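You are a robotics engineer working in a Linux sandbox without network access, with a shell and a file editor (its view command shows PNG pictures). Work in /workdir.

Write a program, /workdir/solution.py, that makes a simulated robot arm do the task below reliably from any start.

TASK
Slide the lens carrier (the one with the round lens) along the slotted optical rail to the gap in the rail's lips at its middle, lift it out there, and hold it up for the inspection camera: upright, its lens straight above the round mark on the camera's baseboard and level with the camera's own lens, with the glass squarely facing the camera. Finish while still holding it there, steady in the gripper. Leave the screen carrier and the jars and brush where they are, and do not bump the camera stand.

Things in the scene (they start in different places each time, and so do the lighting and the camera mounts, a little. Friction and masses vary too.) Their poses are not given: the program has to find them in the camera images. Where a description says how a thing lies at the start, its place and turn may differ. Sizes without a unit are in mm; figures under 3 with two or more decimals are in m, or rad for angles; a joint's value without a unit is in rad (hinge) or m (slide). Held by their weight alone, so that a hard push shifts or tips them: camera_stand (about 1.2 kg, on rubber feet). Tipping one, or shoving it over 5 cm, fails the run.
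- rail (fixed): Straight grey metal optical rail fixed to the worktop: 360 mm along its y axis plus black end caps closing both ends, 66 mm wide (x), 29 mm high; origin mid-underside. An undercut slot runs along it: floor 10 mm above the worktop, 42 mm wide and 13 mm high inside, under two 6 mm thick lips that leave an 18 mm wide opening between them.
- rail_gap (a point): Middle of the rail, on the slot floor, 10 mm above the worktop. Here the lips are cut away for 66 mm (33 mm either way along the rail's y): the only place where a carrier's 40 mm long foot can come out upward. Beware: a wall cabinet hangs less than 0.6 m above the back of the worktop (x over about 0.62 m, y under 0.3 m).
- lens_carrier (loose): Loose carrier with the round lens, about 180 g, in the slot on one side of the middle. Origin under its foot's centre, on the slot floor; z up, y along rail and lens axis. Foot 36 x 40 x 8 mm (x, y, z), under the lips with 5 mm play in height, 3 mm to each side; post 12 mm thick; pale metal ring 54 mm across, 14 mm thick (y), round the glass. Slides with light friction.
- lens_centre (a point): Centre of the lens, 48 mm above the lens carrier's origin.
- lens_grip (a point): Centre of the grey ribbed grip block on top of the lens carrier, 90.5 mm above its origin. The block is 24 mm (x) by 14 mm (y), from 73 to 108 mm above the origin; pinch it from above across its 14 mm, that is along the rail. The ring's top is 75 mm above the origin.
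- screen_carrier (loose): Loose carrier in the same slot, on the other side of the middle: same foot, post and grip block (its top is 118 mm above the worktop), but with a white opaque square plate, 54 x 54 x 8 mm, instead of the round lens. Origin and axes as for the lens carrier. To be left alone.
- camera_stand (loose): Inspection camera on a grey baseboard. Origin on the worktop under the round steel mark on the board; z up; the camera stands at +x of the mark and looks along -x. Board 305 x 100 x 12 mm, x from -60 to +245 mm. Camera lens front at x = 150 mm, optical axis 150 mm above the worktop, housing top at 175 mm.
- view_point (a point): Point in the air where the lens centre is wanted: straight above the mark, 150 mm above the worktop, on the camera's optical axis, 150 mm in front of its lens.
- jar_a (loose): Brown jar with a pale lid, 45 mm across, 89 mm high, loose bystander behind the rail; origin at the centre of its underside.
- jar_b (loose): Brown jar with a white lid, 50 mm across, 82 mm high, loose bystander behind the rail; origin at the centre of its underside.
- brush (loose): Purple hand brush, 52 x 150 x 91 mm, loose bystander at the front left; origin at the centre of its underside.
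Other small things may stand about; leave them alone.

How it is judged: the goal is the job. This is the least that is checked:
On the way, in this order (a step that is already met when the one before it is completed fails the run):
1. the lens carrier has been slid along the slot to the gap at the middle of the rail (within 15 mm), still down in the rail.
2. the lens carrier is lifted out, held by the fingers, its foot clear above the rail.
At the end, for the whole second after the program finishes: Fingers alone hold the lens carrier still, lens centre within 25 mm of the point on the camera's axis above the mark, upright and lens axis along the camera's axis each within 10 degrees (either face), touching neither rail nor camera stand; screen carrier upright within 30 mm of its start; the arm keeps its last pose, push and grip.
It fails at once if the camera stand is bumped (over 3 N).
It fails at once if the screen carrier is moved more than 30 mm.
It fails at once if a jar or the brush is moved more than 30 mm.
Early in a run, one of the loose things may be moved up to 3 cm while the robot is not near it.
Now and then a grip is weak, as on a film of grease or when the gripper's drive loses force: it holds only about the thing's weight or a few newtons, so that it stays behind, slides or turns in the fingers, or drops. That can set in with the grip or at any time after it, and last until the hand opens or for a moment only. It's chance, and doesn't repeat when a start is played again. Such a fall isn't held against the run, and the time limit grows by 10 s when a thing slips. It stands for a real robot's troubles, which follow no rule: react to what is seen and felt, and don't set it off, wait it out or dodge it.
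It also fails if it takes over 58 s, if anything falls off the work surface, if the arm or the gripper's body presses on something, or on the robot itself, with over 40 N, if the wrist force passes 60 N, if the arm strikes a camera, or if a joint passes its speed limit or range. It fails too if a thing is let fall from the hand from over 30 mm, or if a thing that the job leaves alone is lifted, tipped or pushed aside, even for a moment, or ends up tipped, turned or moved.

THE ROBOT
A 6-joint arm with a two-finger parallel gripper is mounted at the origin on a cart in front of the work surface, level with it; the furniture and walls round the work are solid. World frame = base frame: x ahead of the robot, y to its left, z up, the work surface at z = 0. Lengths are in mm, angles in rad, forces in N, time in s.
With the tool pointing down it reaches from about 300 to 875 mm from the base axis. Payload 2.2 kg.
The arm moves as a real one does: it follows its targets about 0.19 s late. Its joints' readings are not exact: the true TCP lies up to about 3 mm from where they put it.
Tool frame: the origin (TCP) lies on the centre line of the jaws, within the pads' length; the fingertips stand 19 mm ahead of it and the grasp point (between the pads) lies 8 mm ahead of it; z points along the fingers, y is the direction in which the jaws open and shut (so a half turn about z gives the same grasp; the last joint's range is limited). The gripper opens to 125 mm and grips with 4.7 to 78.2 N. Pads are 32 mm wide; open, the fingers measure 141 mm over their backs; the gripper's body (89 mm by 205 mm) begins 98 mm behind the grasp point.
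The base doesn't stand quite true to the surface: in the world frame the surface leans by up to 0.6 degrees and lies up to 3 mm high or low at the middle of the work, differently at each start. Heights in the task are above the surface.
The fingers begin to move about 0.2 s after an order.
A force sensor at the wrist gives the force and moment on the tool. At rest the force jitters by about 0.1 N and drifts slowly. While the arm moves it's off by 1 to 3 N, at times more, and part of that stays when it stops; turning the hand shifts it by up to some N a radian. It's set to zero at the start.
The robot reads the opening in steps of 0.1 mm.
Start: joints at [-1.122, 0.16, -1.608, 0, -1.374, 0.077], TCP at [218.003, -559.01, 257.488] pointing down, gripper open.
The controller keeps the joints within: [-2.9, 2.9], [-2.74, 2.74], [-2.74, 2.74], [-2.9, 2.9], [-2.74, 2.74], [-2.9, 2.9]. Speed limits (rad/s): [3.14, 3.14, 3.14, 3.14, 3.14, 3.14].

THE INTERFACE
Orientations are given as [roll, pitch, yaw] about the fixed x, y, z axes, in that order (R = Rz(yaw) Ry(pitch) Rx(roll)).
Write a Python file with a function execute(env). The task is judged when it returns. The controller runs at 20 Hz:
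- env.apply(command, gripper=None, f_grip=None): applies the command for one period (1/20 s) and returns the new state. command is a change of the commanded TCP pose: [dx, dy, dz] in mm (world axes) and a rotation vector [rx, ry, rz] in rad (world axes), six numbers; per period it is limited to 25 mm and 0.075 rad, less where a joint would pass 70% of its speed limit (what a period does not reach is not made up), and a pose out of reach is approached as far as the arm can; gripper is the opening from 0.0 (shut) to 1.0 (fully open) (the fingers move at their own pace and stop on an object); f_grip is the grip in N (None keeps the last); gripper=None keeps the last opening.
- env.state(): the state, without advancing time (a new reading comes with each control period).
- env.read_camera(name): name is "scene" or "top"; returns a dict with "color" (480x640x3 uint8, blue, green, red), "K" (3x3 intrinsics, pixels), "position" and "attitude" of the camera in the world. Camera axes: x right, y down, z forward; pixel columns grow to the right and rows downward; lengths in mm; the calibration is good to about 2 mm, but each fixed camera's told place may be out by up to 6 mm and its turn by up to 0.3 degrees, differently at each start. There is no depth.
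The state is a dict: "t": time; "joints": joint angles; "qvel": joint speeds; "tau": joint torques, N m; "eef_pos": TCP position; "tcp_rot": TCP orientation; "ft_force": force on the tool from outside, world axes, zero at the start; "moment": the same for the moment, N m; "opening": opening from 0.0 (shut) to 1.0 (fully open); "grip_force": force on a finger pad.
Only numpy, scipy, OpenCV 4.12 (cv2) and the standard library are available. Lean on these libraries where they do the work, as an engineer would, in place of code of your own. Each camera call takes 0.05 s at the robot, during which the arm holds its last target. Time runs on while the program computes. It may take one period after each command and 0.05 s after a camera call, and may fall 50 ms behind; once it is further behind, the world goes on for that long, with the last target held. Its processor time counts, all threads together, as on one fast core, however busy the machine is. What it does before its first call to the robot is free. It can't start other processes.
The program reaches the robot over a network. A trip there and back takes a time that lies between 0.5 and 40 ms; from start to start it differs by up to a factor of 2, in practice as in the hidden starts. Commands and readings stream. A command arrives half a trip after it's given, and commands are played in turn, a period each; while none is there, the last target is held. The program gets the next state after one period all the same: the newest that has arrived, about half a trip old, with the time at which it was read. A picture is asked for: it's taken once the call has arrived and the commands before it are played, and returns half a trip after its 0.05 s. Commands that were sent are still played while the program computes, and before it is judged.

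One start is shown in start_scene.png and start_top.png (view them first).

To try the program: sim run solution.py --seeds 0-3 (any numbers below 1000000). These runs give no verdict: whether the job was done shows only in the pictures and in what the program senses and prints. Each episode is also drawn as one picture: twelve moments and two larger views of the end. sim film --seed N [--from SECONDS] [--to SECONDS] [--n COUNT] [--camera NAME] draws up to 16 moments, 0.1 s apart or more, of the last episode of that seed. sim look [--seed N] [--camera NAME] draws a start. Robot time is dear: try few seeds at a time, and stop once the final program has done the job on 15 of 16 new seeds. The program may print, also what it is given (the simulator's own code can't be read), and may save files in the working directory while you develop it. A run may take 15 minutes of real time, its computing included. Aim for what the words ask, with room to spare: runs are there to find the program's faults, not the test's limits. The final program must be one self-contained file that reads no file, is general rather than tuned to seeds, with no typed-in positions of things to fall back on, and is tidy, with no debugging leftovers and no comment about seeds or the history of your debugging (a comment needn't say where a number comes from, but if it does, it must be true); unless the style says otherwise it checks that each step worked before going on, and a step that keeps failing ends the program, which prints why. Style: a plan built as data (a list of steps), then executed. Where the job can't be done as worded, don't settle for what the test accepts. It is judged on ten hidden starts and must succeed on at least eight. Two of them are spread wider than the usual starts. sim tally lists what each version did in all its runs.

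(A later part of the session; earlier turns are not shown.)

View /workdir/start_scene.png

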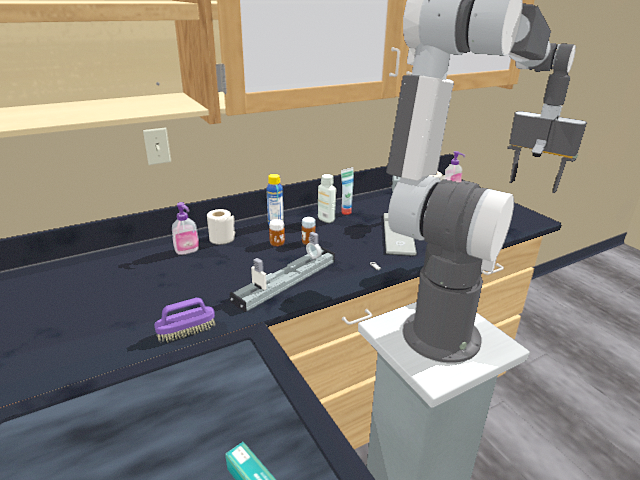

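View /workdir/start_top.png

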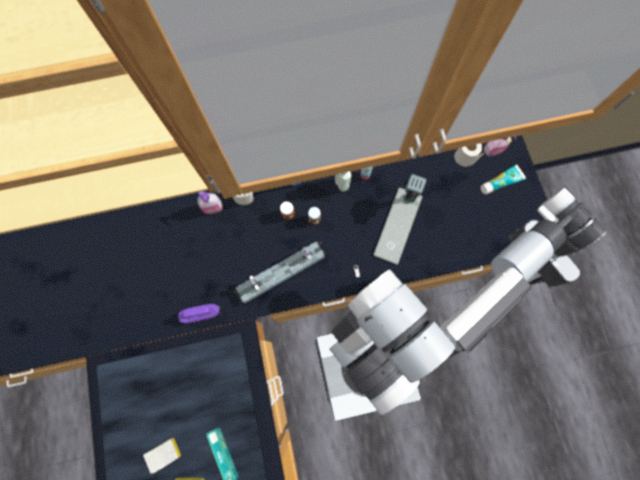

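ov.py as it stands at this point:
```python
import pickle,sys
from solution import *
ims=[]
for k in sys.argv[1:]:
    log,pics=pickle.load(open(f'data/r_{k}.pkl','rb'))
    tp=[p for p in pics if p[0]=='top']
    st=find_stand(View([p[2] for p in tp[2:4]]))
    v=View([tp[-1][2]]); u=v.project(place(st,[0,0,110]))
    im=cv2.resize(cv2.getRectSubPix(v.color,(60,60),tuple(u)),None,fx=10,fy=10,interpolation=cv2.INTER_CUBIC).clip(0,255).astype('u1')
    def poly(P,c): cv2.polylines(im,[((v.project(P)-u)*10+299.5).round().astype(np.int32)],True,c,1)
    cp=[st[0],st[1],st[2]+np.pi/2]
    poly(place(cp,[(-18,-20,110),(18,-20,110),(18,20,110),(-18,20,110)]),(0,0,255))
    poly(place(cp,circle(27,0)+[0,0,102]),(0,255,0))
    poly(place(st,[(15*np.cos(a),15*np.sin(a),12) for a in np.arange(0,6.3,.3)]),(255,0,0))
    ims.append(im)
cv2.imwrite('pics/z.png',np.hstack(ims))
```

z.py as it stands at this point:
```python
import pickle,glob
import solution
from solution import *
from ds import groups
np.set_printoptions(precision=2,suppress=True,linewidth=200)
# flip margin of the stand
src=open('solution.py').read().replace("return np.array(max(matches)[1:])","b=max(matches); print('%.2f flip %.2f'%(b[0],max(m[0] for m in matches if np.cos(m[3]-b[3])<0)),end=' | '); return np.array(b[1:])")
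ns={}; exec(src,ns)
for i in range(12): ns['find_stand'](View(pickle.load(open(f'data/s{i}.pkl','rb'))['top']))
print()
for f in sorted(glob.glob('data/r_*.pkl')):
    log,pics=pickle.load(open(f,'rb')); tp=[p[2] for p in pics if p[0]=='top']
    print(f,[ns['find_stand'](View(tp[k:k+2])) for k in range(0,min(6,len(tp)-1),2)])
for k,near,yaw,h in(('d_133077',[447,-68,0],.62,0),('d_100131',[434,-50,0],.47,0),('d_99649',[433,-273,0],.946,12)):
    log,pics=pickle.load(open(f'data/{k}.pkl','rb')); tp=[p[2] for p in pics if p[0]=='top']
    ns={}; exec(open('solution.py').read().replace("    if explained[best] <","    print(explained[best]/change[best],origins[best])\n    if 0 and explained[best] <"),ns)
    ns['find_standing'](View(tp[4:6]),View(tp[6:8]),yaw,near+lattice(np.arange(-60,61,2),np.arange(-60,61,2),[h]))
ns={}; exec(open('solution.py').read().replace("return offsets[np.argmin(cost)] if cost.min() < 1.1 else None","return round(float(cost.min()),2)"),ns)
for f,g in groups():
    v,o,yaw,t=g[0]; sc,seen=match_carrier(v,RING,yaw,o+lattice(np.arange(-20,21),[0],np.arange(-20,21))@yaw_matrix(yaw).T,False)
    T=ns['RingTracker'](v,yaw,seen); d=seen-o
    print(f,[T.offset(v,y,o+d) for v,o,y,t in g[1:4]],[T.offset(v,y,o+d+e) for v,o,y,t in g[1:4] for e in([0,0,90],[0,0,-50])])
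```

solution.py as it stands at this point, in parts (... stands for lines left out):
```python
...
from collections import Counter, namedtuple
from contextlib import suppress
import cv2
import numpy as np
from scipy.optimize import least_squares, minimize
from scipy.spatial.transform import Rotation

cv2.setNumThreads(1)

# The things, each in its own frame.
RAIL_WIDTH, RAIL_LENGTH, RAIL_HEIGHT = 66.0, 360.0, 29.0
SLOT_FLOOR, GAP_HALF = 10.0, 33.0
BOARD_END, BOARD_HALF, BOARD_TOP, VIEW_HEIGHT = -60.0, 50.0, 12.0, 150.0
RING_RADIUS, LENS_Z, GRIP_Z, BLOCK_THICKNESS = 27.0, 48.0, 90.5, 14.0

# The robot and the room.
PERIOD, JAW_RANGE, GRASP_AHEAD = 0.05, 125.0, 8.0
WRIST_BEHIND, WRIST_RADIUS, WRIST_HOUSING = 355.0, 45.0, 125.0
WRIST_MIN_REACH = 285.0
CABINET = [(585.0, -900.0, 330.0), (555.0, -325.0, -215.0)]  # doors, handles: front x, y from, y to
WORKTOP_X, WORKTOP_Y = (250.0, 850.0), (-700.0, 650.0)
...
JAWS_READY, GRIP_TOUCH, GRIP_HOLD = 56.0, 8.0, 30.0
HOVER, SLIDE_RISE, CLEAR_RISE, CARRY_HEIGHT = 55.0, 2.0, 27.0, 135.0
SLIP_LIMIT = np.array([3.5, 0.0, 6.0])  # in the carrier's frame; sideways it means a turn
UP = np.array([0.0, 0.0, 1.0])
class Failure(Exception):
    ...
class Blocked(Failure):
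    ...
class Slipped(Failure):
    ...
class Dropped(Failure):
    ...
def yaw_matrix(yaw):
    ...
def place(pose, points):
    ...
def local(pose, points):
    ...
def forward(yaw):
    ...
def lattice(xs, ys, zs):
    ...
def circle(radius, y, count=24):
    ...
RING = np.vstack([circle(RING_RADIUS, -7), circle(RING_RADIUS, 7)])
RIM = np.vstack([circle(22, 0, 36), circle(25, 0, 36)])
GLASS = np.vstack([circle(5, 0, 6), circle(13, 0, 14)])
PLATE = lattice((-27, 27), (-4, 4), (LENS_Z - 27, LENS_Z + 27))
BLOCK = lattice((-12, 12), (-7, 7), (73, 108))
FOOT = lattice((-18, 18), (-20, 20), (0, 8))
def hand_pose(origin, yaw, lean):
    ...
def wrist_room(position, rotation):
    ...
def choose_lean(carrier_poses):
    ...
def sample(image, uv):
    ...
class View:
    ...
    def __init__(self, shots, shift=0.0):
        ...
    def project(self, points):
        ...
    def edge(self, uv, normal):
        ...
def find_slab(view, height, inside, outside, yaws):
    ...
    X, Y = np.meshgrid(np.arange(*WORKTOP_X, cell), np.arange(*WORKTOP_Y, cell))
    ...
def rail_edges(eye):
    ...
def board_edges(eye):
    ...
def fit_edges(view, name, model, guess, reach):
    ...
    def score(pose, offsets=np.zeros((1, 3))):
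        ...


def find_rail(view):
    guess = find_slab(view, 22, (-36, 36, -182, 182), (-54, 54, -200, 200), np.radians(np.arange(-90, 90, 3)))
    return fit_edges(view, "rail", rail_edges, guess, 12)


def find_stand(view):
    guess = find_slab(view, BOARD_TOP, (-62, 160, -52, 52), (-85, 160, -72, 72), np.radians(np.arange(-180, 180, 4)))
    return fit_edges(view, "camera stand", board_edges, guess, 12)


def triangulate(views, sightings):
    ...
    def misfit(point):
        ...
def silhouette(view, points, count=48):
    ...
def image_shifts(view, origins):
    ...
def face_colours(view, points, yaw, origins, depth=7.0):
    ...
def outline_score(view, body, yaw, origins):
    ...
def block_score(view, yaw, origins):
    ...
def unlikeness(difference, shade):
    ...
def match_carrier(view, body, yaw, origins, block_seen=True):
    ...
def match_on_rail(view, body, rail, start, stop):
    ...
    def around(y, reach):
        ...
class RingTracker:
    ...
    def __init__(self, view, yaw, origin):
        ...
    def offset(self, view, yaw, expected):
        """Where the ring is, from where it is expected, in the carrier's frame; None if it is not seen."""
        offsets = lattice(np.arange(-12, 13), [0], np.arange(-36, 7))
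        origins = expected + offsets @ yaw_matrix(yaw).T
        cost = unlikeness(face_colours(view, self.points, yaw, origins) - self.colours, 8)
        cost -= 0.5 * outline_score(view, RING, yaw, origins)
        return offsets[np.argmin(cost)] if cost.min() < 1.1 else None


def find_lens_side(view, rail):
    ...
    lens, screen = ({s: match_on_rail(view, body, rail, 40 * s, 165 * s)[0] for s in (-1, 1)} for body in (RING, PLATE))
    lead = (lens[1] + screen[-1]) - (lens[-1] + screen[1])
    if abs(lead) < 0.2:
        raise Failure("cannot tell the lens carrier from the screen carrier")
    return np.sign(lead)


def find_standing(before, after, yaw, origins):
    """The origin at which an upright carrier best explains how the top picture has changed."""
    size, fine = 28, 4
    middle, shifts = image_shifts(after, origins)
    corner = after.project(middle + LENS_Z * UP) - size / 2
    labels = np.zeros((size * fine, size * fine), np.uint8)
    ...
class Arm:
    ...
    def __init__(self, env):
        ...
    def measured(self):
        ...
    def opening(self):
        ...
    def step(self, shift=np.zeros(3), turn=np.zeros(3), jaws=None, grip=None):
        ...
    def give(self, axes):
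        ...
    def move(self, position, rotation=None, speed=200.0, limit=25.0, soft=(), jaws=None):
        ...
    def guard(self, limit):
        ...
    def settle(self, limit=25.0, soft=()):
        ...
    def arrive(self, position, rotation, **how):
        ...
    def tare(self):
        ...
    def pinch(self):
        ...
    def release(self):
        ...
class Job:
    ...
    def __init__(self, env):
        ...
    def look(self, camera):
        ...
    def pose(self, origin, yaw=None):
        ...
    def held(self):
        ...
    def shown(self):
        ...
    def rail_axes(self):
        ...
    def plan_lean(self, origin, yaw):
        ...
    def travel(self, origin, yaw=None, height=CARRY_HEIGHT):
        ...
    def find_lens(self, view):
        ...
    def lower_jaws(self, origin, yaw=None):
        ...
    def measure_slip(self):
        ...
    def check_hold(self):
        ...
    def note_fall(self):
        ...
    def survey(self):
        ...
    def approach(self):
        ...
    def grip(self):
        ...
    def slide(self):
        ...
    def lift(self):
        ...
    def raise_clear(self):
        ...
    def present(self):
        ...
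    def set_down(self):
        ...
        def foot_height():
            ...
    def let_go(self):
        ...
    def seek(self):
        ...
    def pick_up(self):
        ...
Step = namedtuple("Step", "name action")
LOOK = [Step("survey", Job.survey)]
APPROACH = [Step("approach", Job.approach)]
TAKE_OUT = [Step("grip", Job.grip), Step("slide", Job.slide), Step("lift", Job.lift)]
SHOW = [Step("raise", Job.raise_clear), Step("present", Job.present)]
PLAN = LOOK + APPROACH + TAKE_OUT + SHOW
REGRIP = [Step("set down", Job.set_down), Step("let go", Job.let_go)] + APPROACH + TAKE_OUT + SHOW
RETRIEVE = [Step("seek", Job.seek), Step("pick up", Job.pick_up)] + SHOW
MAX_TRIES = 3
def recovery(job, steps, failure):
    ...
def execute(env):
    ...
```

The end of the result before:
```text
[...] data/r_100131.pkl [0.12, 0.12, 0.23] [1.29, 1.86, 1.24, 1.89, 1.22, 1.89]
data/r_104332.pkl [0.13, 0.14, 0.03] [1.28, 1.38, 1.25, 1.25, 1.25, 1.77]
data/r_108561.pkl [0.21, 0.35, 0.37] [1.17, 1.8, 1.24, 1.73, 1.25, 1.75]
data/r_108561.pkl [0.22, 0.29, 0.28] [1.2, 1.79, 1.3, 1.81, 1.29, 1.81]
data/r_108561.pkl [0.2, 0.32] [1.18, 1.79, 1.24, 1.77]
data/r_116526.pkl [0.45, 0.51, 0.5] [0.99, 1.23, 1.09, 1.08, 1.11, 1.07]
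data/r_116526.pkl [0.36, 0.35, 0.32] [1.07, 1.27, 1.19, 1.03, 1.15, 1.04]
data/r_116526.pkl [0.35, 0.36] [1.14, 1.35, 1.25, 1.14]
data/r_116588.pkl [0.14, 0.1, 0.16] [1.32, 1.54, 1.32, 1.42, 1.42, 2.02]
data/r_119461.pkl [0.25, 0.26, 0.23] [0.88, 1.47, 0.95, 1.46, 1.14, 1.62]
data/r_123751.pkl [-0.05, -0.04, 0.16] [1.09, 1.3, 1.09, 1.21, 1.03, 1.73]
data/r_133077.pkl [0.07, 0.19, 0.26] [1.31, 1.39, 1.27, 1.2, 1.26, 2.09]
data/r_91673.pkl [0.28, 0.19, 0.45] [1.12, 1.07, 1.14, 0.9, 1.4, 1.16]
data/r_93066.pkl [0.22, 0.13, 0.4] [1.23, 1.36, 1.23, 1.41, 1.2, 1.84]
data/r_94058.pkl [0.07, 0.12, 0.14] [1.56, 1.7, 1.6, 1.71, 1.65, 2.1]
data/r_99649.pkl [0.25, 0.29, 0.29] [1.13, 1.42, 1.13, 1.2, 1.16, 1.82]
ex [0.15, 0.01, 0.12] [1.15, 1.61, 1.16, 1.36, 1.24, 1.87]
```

```bash
cd /workdir; python3 - <<'E'
s=open('solution.py').read()
def rep(a,b):
    global s
    assert s.count(a)==1,a
    s=s.replace(a,b)
rep('cost.min() < 1.1','cost.min() < 0.8')
rep('''    return fit_edges(view, "camera stand"''','''    # The mark's end of the board is bare, while the camera's black lens hangs over the other.
    turned = np.append(place(guess, [2 * BOARD_END + BOARD_LENGTH, 0, 0])[:2], guess[2] + np.pi)
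    end = lattice(np.arange(-48, 60, 4), np.arange(-40, 41, 4), [BOARD_TOP])
    guess = max(guess, turned, key=lambda pose: np.percentile(sample(view.pale, view.project(place(pose, end))), 5))
    return fit_edges(view, "camera stand"''')
rep('BOARD_END, BOARD_HALF, BOARD_TOP, VIEW_HEIGHT = -60.0, 50.0, 12.0, 150.0','BOARD_END, BOARD_LENGTH, BOARD_HALF, BOARD_TOP, VIEW_HEIGHT = -60.0, 305.0, 50.0, 12.0, 150.0')
open('solution.py','w').write(s)
E
cat > z.py <<'E'
import pickle,glob
from solution import *
src=open('solution.py').read().replace("    guess = max(guess, turned,","    print([int(np.percentile(sample(view.pale, view.project(place(pose, end))), 5)) for pose in (guess,turned)],end='')\n    guess = max(guess, turned,")
ns={}; exec(src,ns)
for i in range(12): ns['find_stand'](View(pickle.load(open(f'data/s{i}.pkl','rb'))['top']))
for f in sorted(glob.glob('data/r_*.pkl')):
    log,pics=pickle.load(open(f,'rb')); tp=[p[2] for p in pics if p[0]=='top']
    [ns['find_stand'](View(tp[k:k+2])) for k in range(0,min(6,len(tp)-1),2)]
E
python3 z.py; echo
cat > rec.txt <<'E'


FAULTS = {}
#FAULTS
_execute = execute
def execute(env):
    import pickle
    np.set_printoptions(precision=1, suppress=True, linewidth=200)
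    class P:
        log=[]; pics=[]; cur=None; n=0; fault=None; lo=99
        def state(s): return env.state()
        def apply(s,c,gripper=None,f_grip=None):
            s.n+=1; f=s.fault; spoof=False
            if f and s.cur==f[0]:
                if s.n==f[1]:
                    s.k=0
            if f and hasattr(s,'k'):
                if f[2]=='open':
                    gripper=14.6/125 if s.k<f[3] else 0.0
                    spoof='hide' if f[4] else False
                    if s.k>=f[3]+(6 if f[4] else 0): s.fault=None
                if f[2]=='weak':
                    spoof='weak'
                    if s.k>=f[3]: s.fault=None
                s.k+=1
            r=env.apply(c,gripper=gripper,f_grip=f_grip); s.log.append(r)
            if spoof: r=dict(r,grip_force=5.0 if spoof=='weak' else 30.0)
            return r
        def read_camera(s,n):
            r=env.read_camera(n); s.pics.append((n,env.state(),r))
            if len(s.pics)==1:
                s.key='%d'%(r['position'][0]*1000); s.fault=FAULTS.get(s.key)
            return r
    p=P(); notes=[]
    def wrap(st):
        def a(job):
            p.cur=st.name; p.n=0; i=len(p.log); p.job=job
            if p.fault and p.fault[2]=='bias' and st.name=='slide':
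                job.rail[:2]+=job.rail_axes()[1][:2]*p.fault[3]; p.fault=None
            try: st.action(job)
            finally:
                x=''
                if st.name in('slide','lift','raise','present'): x=' slip%s minG%.0f'%(job.slip[[0,2]],min([l['grip_force'] for l in p.log[i:]]+[99]))
                if st.name=='grip': x=' lean%.0f topshift%s'%(np.degrees(job.lean),job.shifts['top'][:2])
                if st.name=='seek': x=str(job.fallen)
                notes.append('%s@%.1f%s'%(st.name,job.arm.state['t'],x))
        return st._replace(action=a)
    W={}
    for L in (LOOK,APPROACH,PLAN,REGRIP,RETRIEVE):
        L[:]=[W.setdefault(st.name,wrap(st)) for st in L]
    try: _execute(p)
    finally:
        print('; '.join(notes)); p.fault=None
        for i in range(20): p.apply(np.zeros(6))
        s=p.log[-1]; j=p.job; j.arm.state=s
        p.read_camera('top');p.read_camera('scene')
        print('key',p.key,'after 1s: open',round(s['opening']*125,1),'grip',round(s['grip_force'],1),'moved %.2f'%np.linalg.norm(s['eef_pos']-p.log[-21]['eef_pos']),'err',j.held()[0]-j.shown()[0],'q',s['joints'],'room %.0f'%wrist_room(*j.arm.measured()))
        pickle.dump((p.log,p.pics),open('data/r_%s.pkl'%p.key,'wb'))
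E
cat > mk.sh <<'E'
cat solution.py rec.txt | sed "s/^#FAULTS/FAULTS=$1/" > dev.py
E
sh mk.sh "{'133077':('present',22,'open',8,0),'99649':('present',45,'open',8,0),'100131':('present',25,'weak',8),'116588':('lift',32,'open',1,1),'93066':('raise',8,'open',8,0),'91673':('slide',0,'bias',16)}"; sim run dev.py --seeds 12-17 | grep -v -e drawn -e printed
```

```text
[189, 41][169, 36][179, 37][210, 43][222, 42][135, 42][222, 70][209, 35][219, 40][198, 64][199, 40][190, 71][218, 52][217, 54][218, 55][220, 40][219, 41][198, 64][202, 64][203, 64][209, 34][208, 37][208, 36][190, 47][191, 47][190, 46][221, 70][222, 69][200, 40][199, 41][198, 40][195, 50][195, 48][195, 49][107, 41][191, 45][190, 46][205, 39][208, 38][207, 39][190, 71][191, 57][190, 58][222, 38][222, 39][221, 39]
seed 12: ran (21.02 s, 0.48 s of it while the program computed)
  peaks (forces smoothed over 0.04 s; joint_speed as a share of its limit): {'wrist_N': 3.29, 'joint_speed': 0.36}
    raise failed: the grip has fallen to 0 N
    set down failed: the carrier has left the fingers
    let go failed: the lens carrier is not seen in the rail (score 0.28)
    let go failed: the lens carrier is not seen in the rail (score 0.23)
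    let go failed: the lens carrier is not seen in the rail (score 0.25)
    Stopping: let go keeps failing.
    survey@0.0; approach@5.4; grip@8.4 lean0 topshift[-0.8 -3.9]; slide@11.2 slip[ 0. -1.] minG30; lift@13.4 slip[ 0. -1.] minG30; raise@14.1 slip[ 0. -1.] minG0; set down@14.6; set down@14.6; let go@15.8; set down@15.8; let go@17.1; set down@17.1; let go@18.4
    key 93066 after 1s: open 56.0 grip 0.0 moved 0.01 err [-25.8 416.4  12.3] q [ 0.7 -0.  -1.9  0.  -1.3  0.2] room 94
seed 13: ran (25.88 s, 1.3 s of it while the program computed)
  peaks (forces smoothed over 0.04 s; joint_speed as a share of its limit): {'wrist_N': 3.23, 'joint_speed': 0.4}
    present failed: the grip has fallen to 0 N
    set down failed: the carrier has left the fingers
    seek failed: the fallen carrier is not seen standing upright
    seek failed: the fallen carrier is not seen standing upright
    seek failed: the fallen carrier is not seen standing upright
    Stopping: seek keeps failing.
    survey@0.0; approach@6.2; grip@9.2 lean0 topshift[-2.6 -1.6]; slide@11.9 slip[-1.  1.] minG30; lift@14.1 slip[-2.  1.] minG30; raise@15.8 slip[-1.  2.] minG30; present@17.6 slip[-1.  2.] minG0; set down@18.0; seek@20.5(array([442.1, -95.2, 135.1]), np.float64(0.6526148696063561)); seek@21.8(array([442.1, -95.2, 135.1]), np.float64(0.6526148696063561)); seek@23.0(array([442.1, -95.2, 135.1]), np.float64(0.6526148696063561))
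    key 133077 after 1s: open 56.0 grip 0.0 moved 0.01 err [ 42.8 409.4  32.7] q [ 0.4 -0.1 -1.9 -0.  -1.3  0. ] room 57
seed 14: ran (25.57 s, 0.63 s of it while the program computed)
  peaks (forces smoothed over 0.04 s; joint_speed as a share of its limit): {'wrist_N': 25.16, 'joint_speed': 0.4}
    Done: the lens is held before the camera.
    survey@0.0; approach@6.4; grip@9.4 lean0 topshift[ 5.2 -9.4]; slide@12.0 slip[1. 0.] minG30; lift@17.6 slip[1. 0.] minG30; raise@19.3 slip[0. 0.] minG30; present@23.1 slip[0. 0.] minG30
    key 91673 after 1s: open 13.8 grip 30.0 moved 0.79 err [-0.1 -0.1 -0.3] q [-0.4  0.  -1.9 -0.  -1.3 -1. ] room 22
seed 15: ran (41.38 s, 1.0 s of it while the program computed)
  peaks (forces smoothed over 0.04 s; joint_speed as a share of its limit): {'wrist_N': 4.04, 'joint_speed': 0.43}
    present failed: the grip has fallen to 5 N
    Done: the lens is held before the camera.
    survey@0.0; approach@6.2; grip@9.2 lean0 topshift[-1.4 -7. ]; slide@12.1 slip[ 0. -1.] minG30; lift@14.3 slip[ 0. -1.] minG30; raise@16.0 slip[ 0. -1.] minG30; present@17.7 slip[ 0. -1.] minG30; set down@24.4; let go@26.3; approach@28.0; grip@31.0 lean0 topshift[-0.  -9.7]; slide@32.2 slip[0. 0.] minG30; lift@34.4 slip[0. 0.] minG30; raise@36.1 slip[-1.  0.] minG30; present@38.9 slip[-1.  0.] minG30
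    key 100131 after 1s: open 13.8 grip 30.0 moved 0.37 err [ 0.7  0.4 -0.2] q [-0.2 -0.2 -2.  -0.  -1.3 -0.7] room 73
seed 16: ran (27.2 s, 1.27 s of it while the program computed)
  peaks (forces smoothed over 0.04 s; joint_speed as a share of its limit): {'wrist_N': 2.77, 'joint_speed': 0.38}
    present failed: the grip has fallen to 0 N
    set down failed: the carrier has left the fingers
    seek failed: the fallen carrier is not seen standing upright
    seek failed: the fallen carrier is not seen standing upright
    seek failed: the fallen carrier is not seen standing upright
    Stopping: seek keeps failing.
    survey@0.0; approach@5.5; grip@8.5 lean0 topshift[1.1 3.5]; slide@11.5 slip[0. 0.] minG30; lift@13.7 slip[0. 0.] minG30; raise@15.3 slip[-1.  1.] minG30; present@18.2 slip[-1.  1.] minG0; set down@18.7; seek@21.9(array([ 433.3, -271.3,  101.1]), np.float64(0.9457716647300431)); seek@23.1(array([ 433.3, -271.3,  101.1]), np.float64(0.9457716647300431)); seek@24.4(array([ 433.3, -271.3,  101.1]), np.float64(0.9457716647300431))
    key 99649 after 1s: open 56.0 grip 0.0 moved 0.01 err [-12.6 328.8  32.7] q [ 0.2 -0.3 -2.1  0.  -1.3  0. ] room 110
seed 17: ran (32.02 s, 0.79 s of it while the program computed)
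  peaks (forces smoothed over 0.04 s; joint_speed as a share of its limit): {'wrist_N': 2.94, 'joint_speed': 0.34}
    lift failed: the carrier has moved 14 mm in the fingers
    Done: the lens is held before the camera.
    survey@0.0; approach@5.6; grip@8.6 lean0 topshift[ 4.9 -5.6]; slide@10.9 slip[0. 0.] minG30; lift@13.1 slip[ -1. -14.] minG0; set down@14.8; let go@16.6; approach@18.2; grip@21.2 lean0 topshift[ 4.9 -5.6]; slide@22.4 slip[ 0. -1.] minG30; lift@24.6 slip[-1.  0.] minG30; raise@26.3 slip[-1.  1.] minG30; present@29.6 slip[-1.  1.] minG30
    key 116588 after 1s: open 13.8 grip 29.9 moved 0.69 err [ 0.7  0.3 -1.1] q [-0.3 -0.  -1.9 -0.  -1.3 -1.2] room 43
6 run
```

```bash
cd /workdir; cat > z3.py <<'E'
import pickle,sys
from solution import *
rows=[]
for k in sys.argv[1:]:
    log,pics=pickle.load(open(f'data/{k}.pkl','rb')); ims=[]
    for n,s,p in pics[-2:]:
        v=View([p]); u=v.project(np.array([450,20,30.]))
        ims.append(cv2.resize(cv2.getRectSubPix(v.color,(220,120),tuple(u)),None,fx=4,fy=4,interpolation=cv2.INTER_CUBIC).clip(0,255).astype('u1'))
    rows.append(np.hstack(ims))
cv2.imwrite('pics/z.png',np.vstack(rows))
E
python3 z3.py r_93066 r_133077 r_99649
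```

View /workdir/pics/z.png

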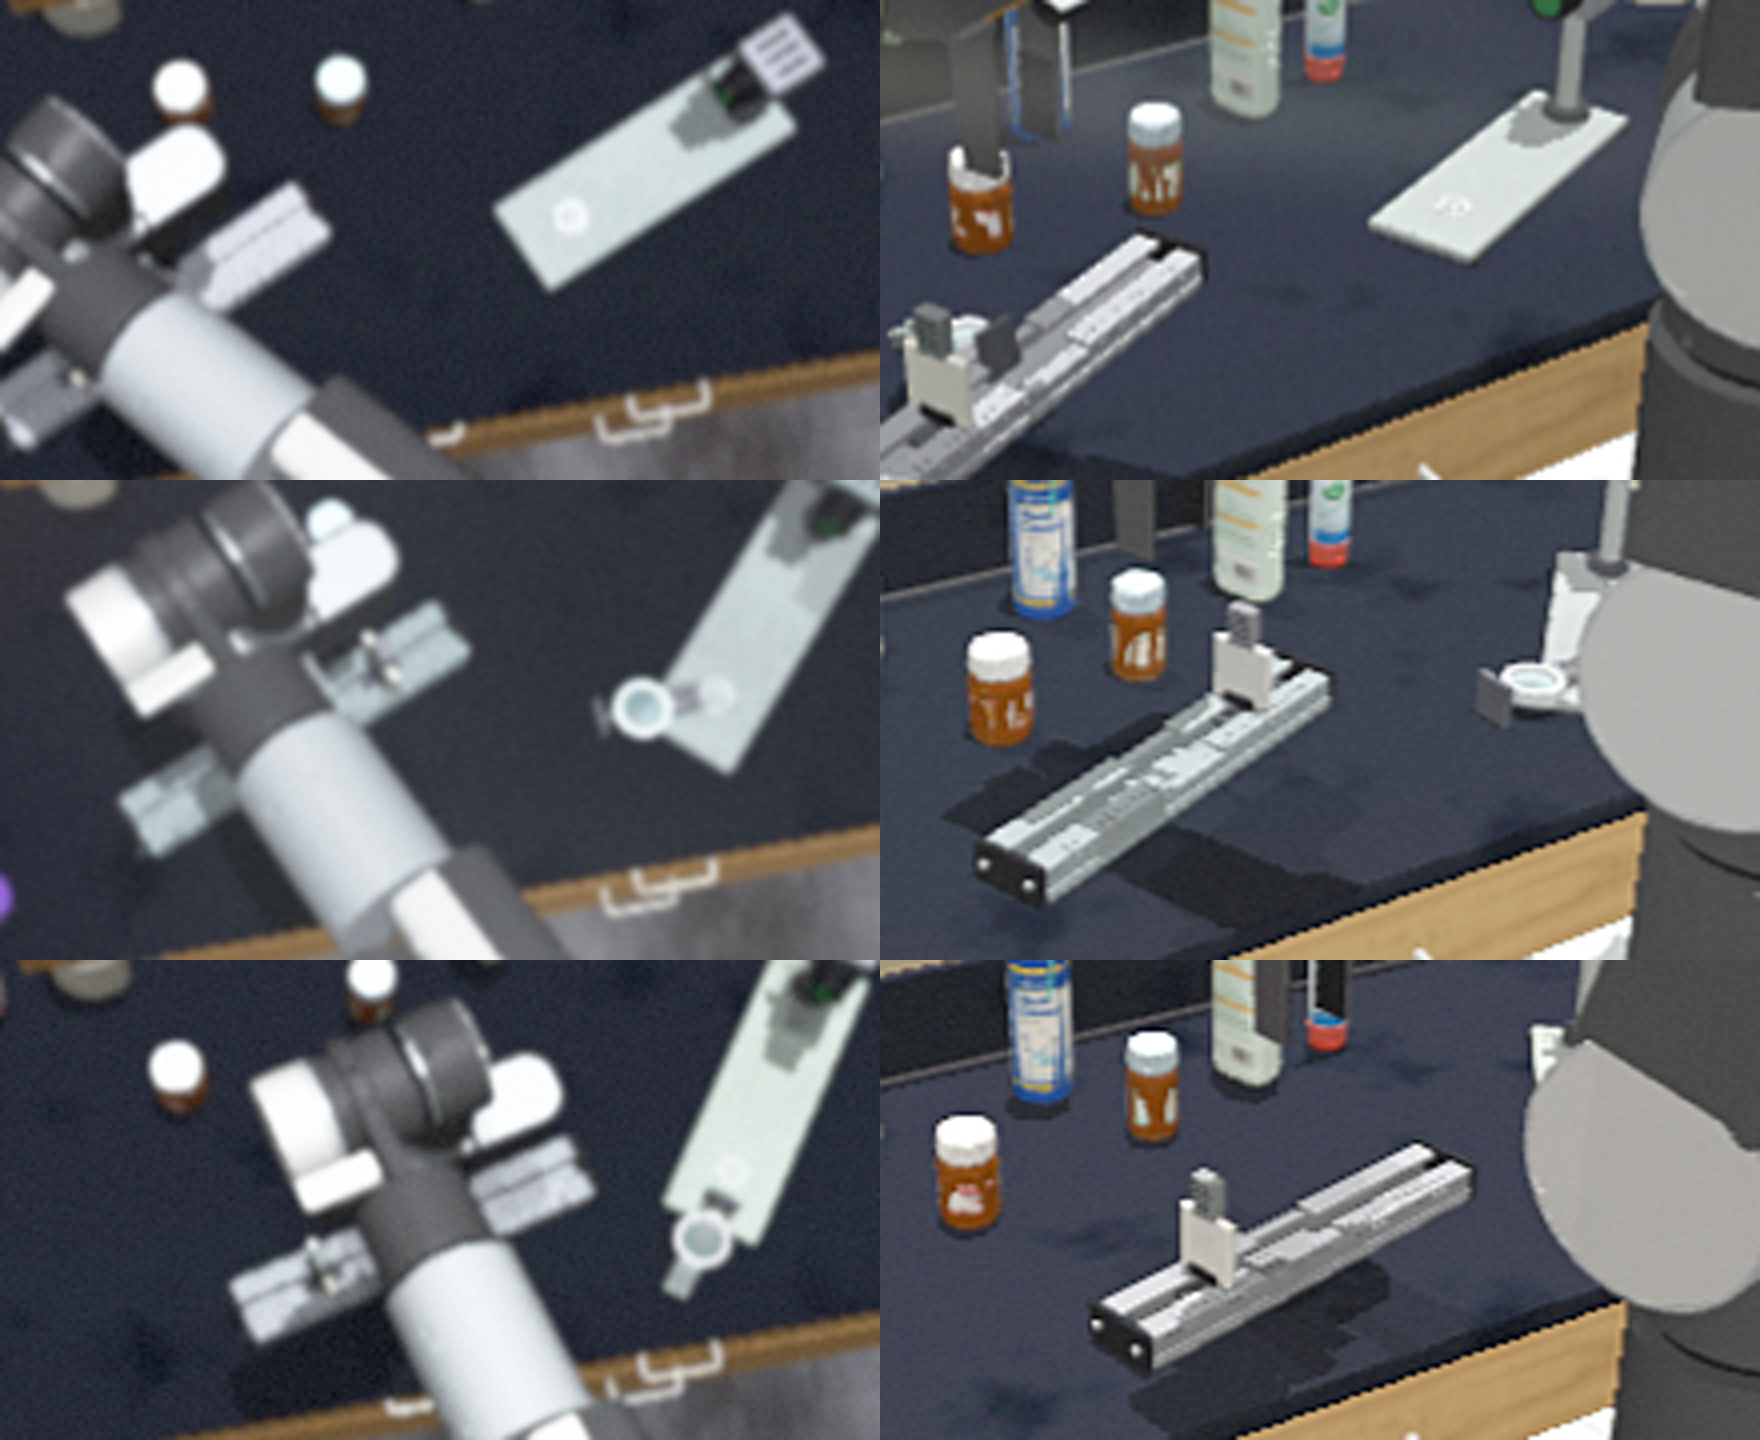

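```bash
cd /workdir; python3 - <<'E'
s=open('rec.txt').read()
s=s.replace("""            try: st.action(job)
""","""            try:
                if p.fault and p.fault[2]=='low' and st.name=='present':
                    o,y=job.shown(); o=o+(job.gap-o)*p.fault[3]; job.travel(o,y); o[2]=p.fault[4]; job.arm.arrive(*job.pose(o,y))
                    p.fault=('present',p.n+1,'open',8,0)
                    for _ in range(30): job.arm.step()
                st.action(job)
""")
open('rec.txt','w').write(s)
E
sh mk.sh "{'133077':('x',0,'low',0.4,38),'108561':('x',0,'low',0.02,50)}"; for s in 9 13; do sim run dev.py --seeds $s | grep -v -e drawn -e printed; done; python3 ov.py 108561
```

View /workdir/pics/z.png

```text
seed 9: ran (44.5 s, 0.98 s of it while the program computed)
  peaks (forces smoothed over 0.04 s; joint_speed as a share of its limit): {'wrist_N': 3.3, 'joint_speed': 0.4}
    present failed: the grip has fallen to 0 N
    set down failed: the carrier has left the fingers
    Done: the lens is held before the camera.
    survey@0.0; approach@5.9; grip@8.9 lean32 topshift[-2.7 -2.2]; slide@11.8 slip[0. 0.] minG30; lift@14.0 slip[-1.  0.] minG30; raise@15.6 slip[-2.  1.] minG30; present@20.4 slip[-2.  1.] minG0; set down@20.9; seek@25.6(array([ 545.1, -362.8,   12. ]), np.float64(0.9564208996848031)); pick up@33.3; raise@37.8 slip[4. 4.] minG30; present@42.1 slip[4. 4.] minG30
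    key 108561 after 1s: open 13.8 grip 30.0 moved 0.76 err [-2.4 -3.2 -4.3] q [-0.8  0.5 -1.4  0.6 -1.4 -1.9] room 26
1 run
seed 13: ran (38.76 s, 0.97 s of it while the program computed)
  peaks (forces smoothed over 0.04 s; joint_speed as a share of its limit): {'wrist_N': 3.6, 'joint_speed': 0.4}
    present failed: the grip has fallen to 0 N
    set down failed: the carrier has left the fingers
    Done: the lens is held before the camera.
    survey@0.0; approach@6.2; grip@9.2 lean0 topshift[-2.2 -2.5]; slide@11.9 slip[-1.  1.] minG30; lift@14.2 slip[-2.  1.] minG30; raise@15.8 slip[-2.  3.] minG30; present@19.4 slip[-2.  3.] minG0; set down@19.8; seek@23.1(array([446.1, -94.6,   0. ]), np.float64(0.8145066770237017)); pick up@29.4; raise@32.6 slip[1. 1.] minG30; present@36.3 slip[1. 1.] minG30
    key 133077 after 1s: open 13.8 grip 30.0 moved 0.69 err [-0.9 -0.7 -1.3] q [-0.4 -0.1 -1.9 -0.  -1.3 -1.3] room 50
1 run
```

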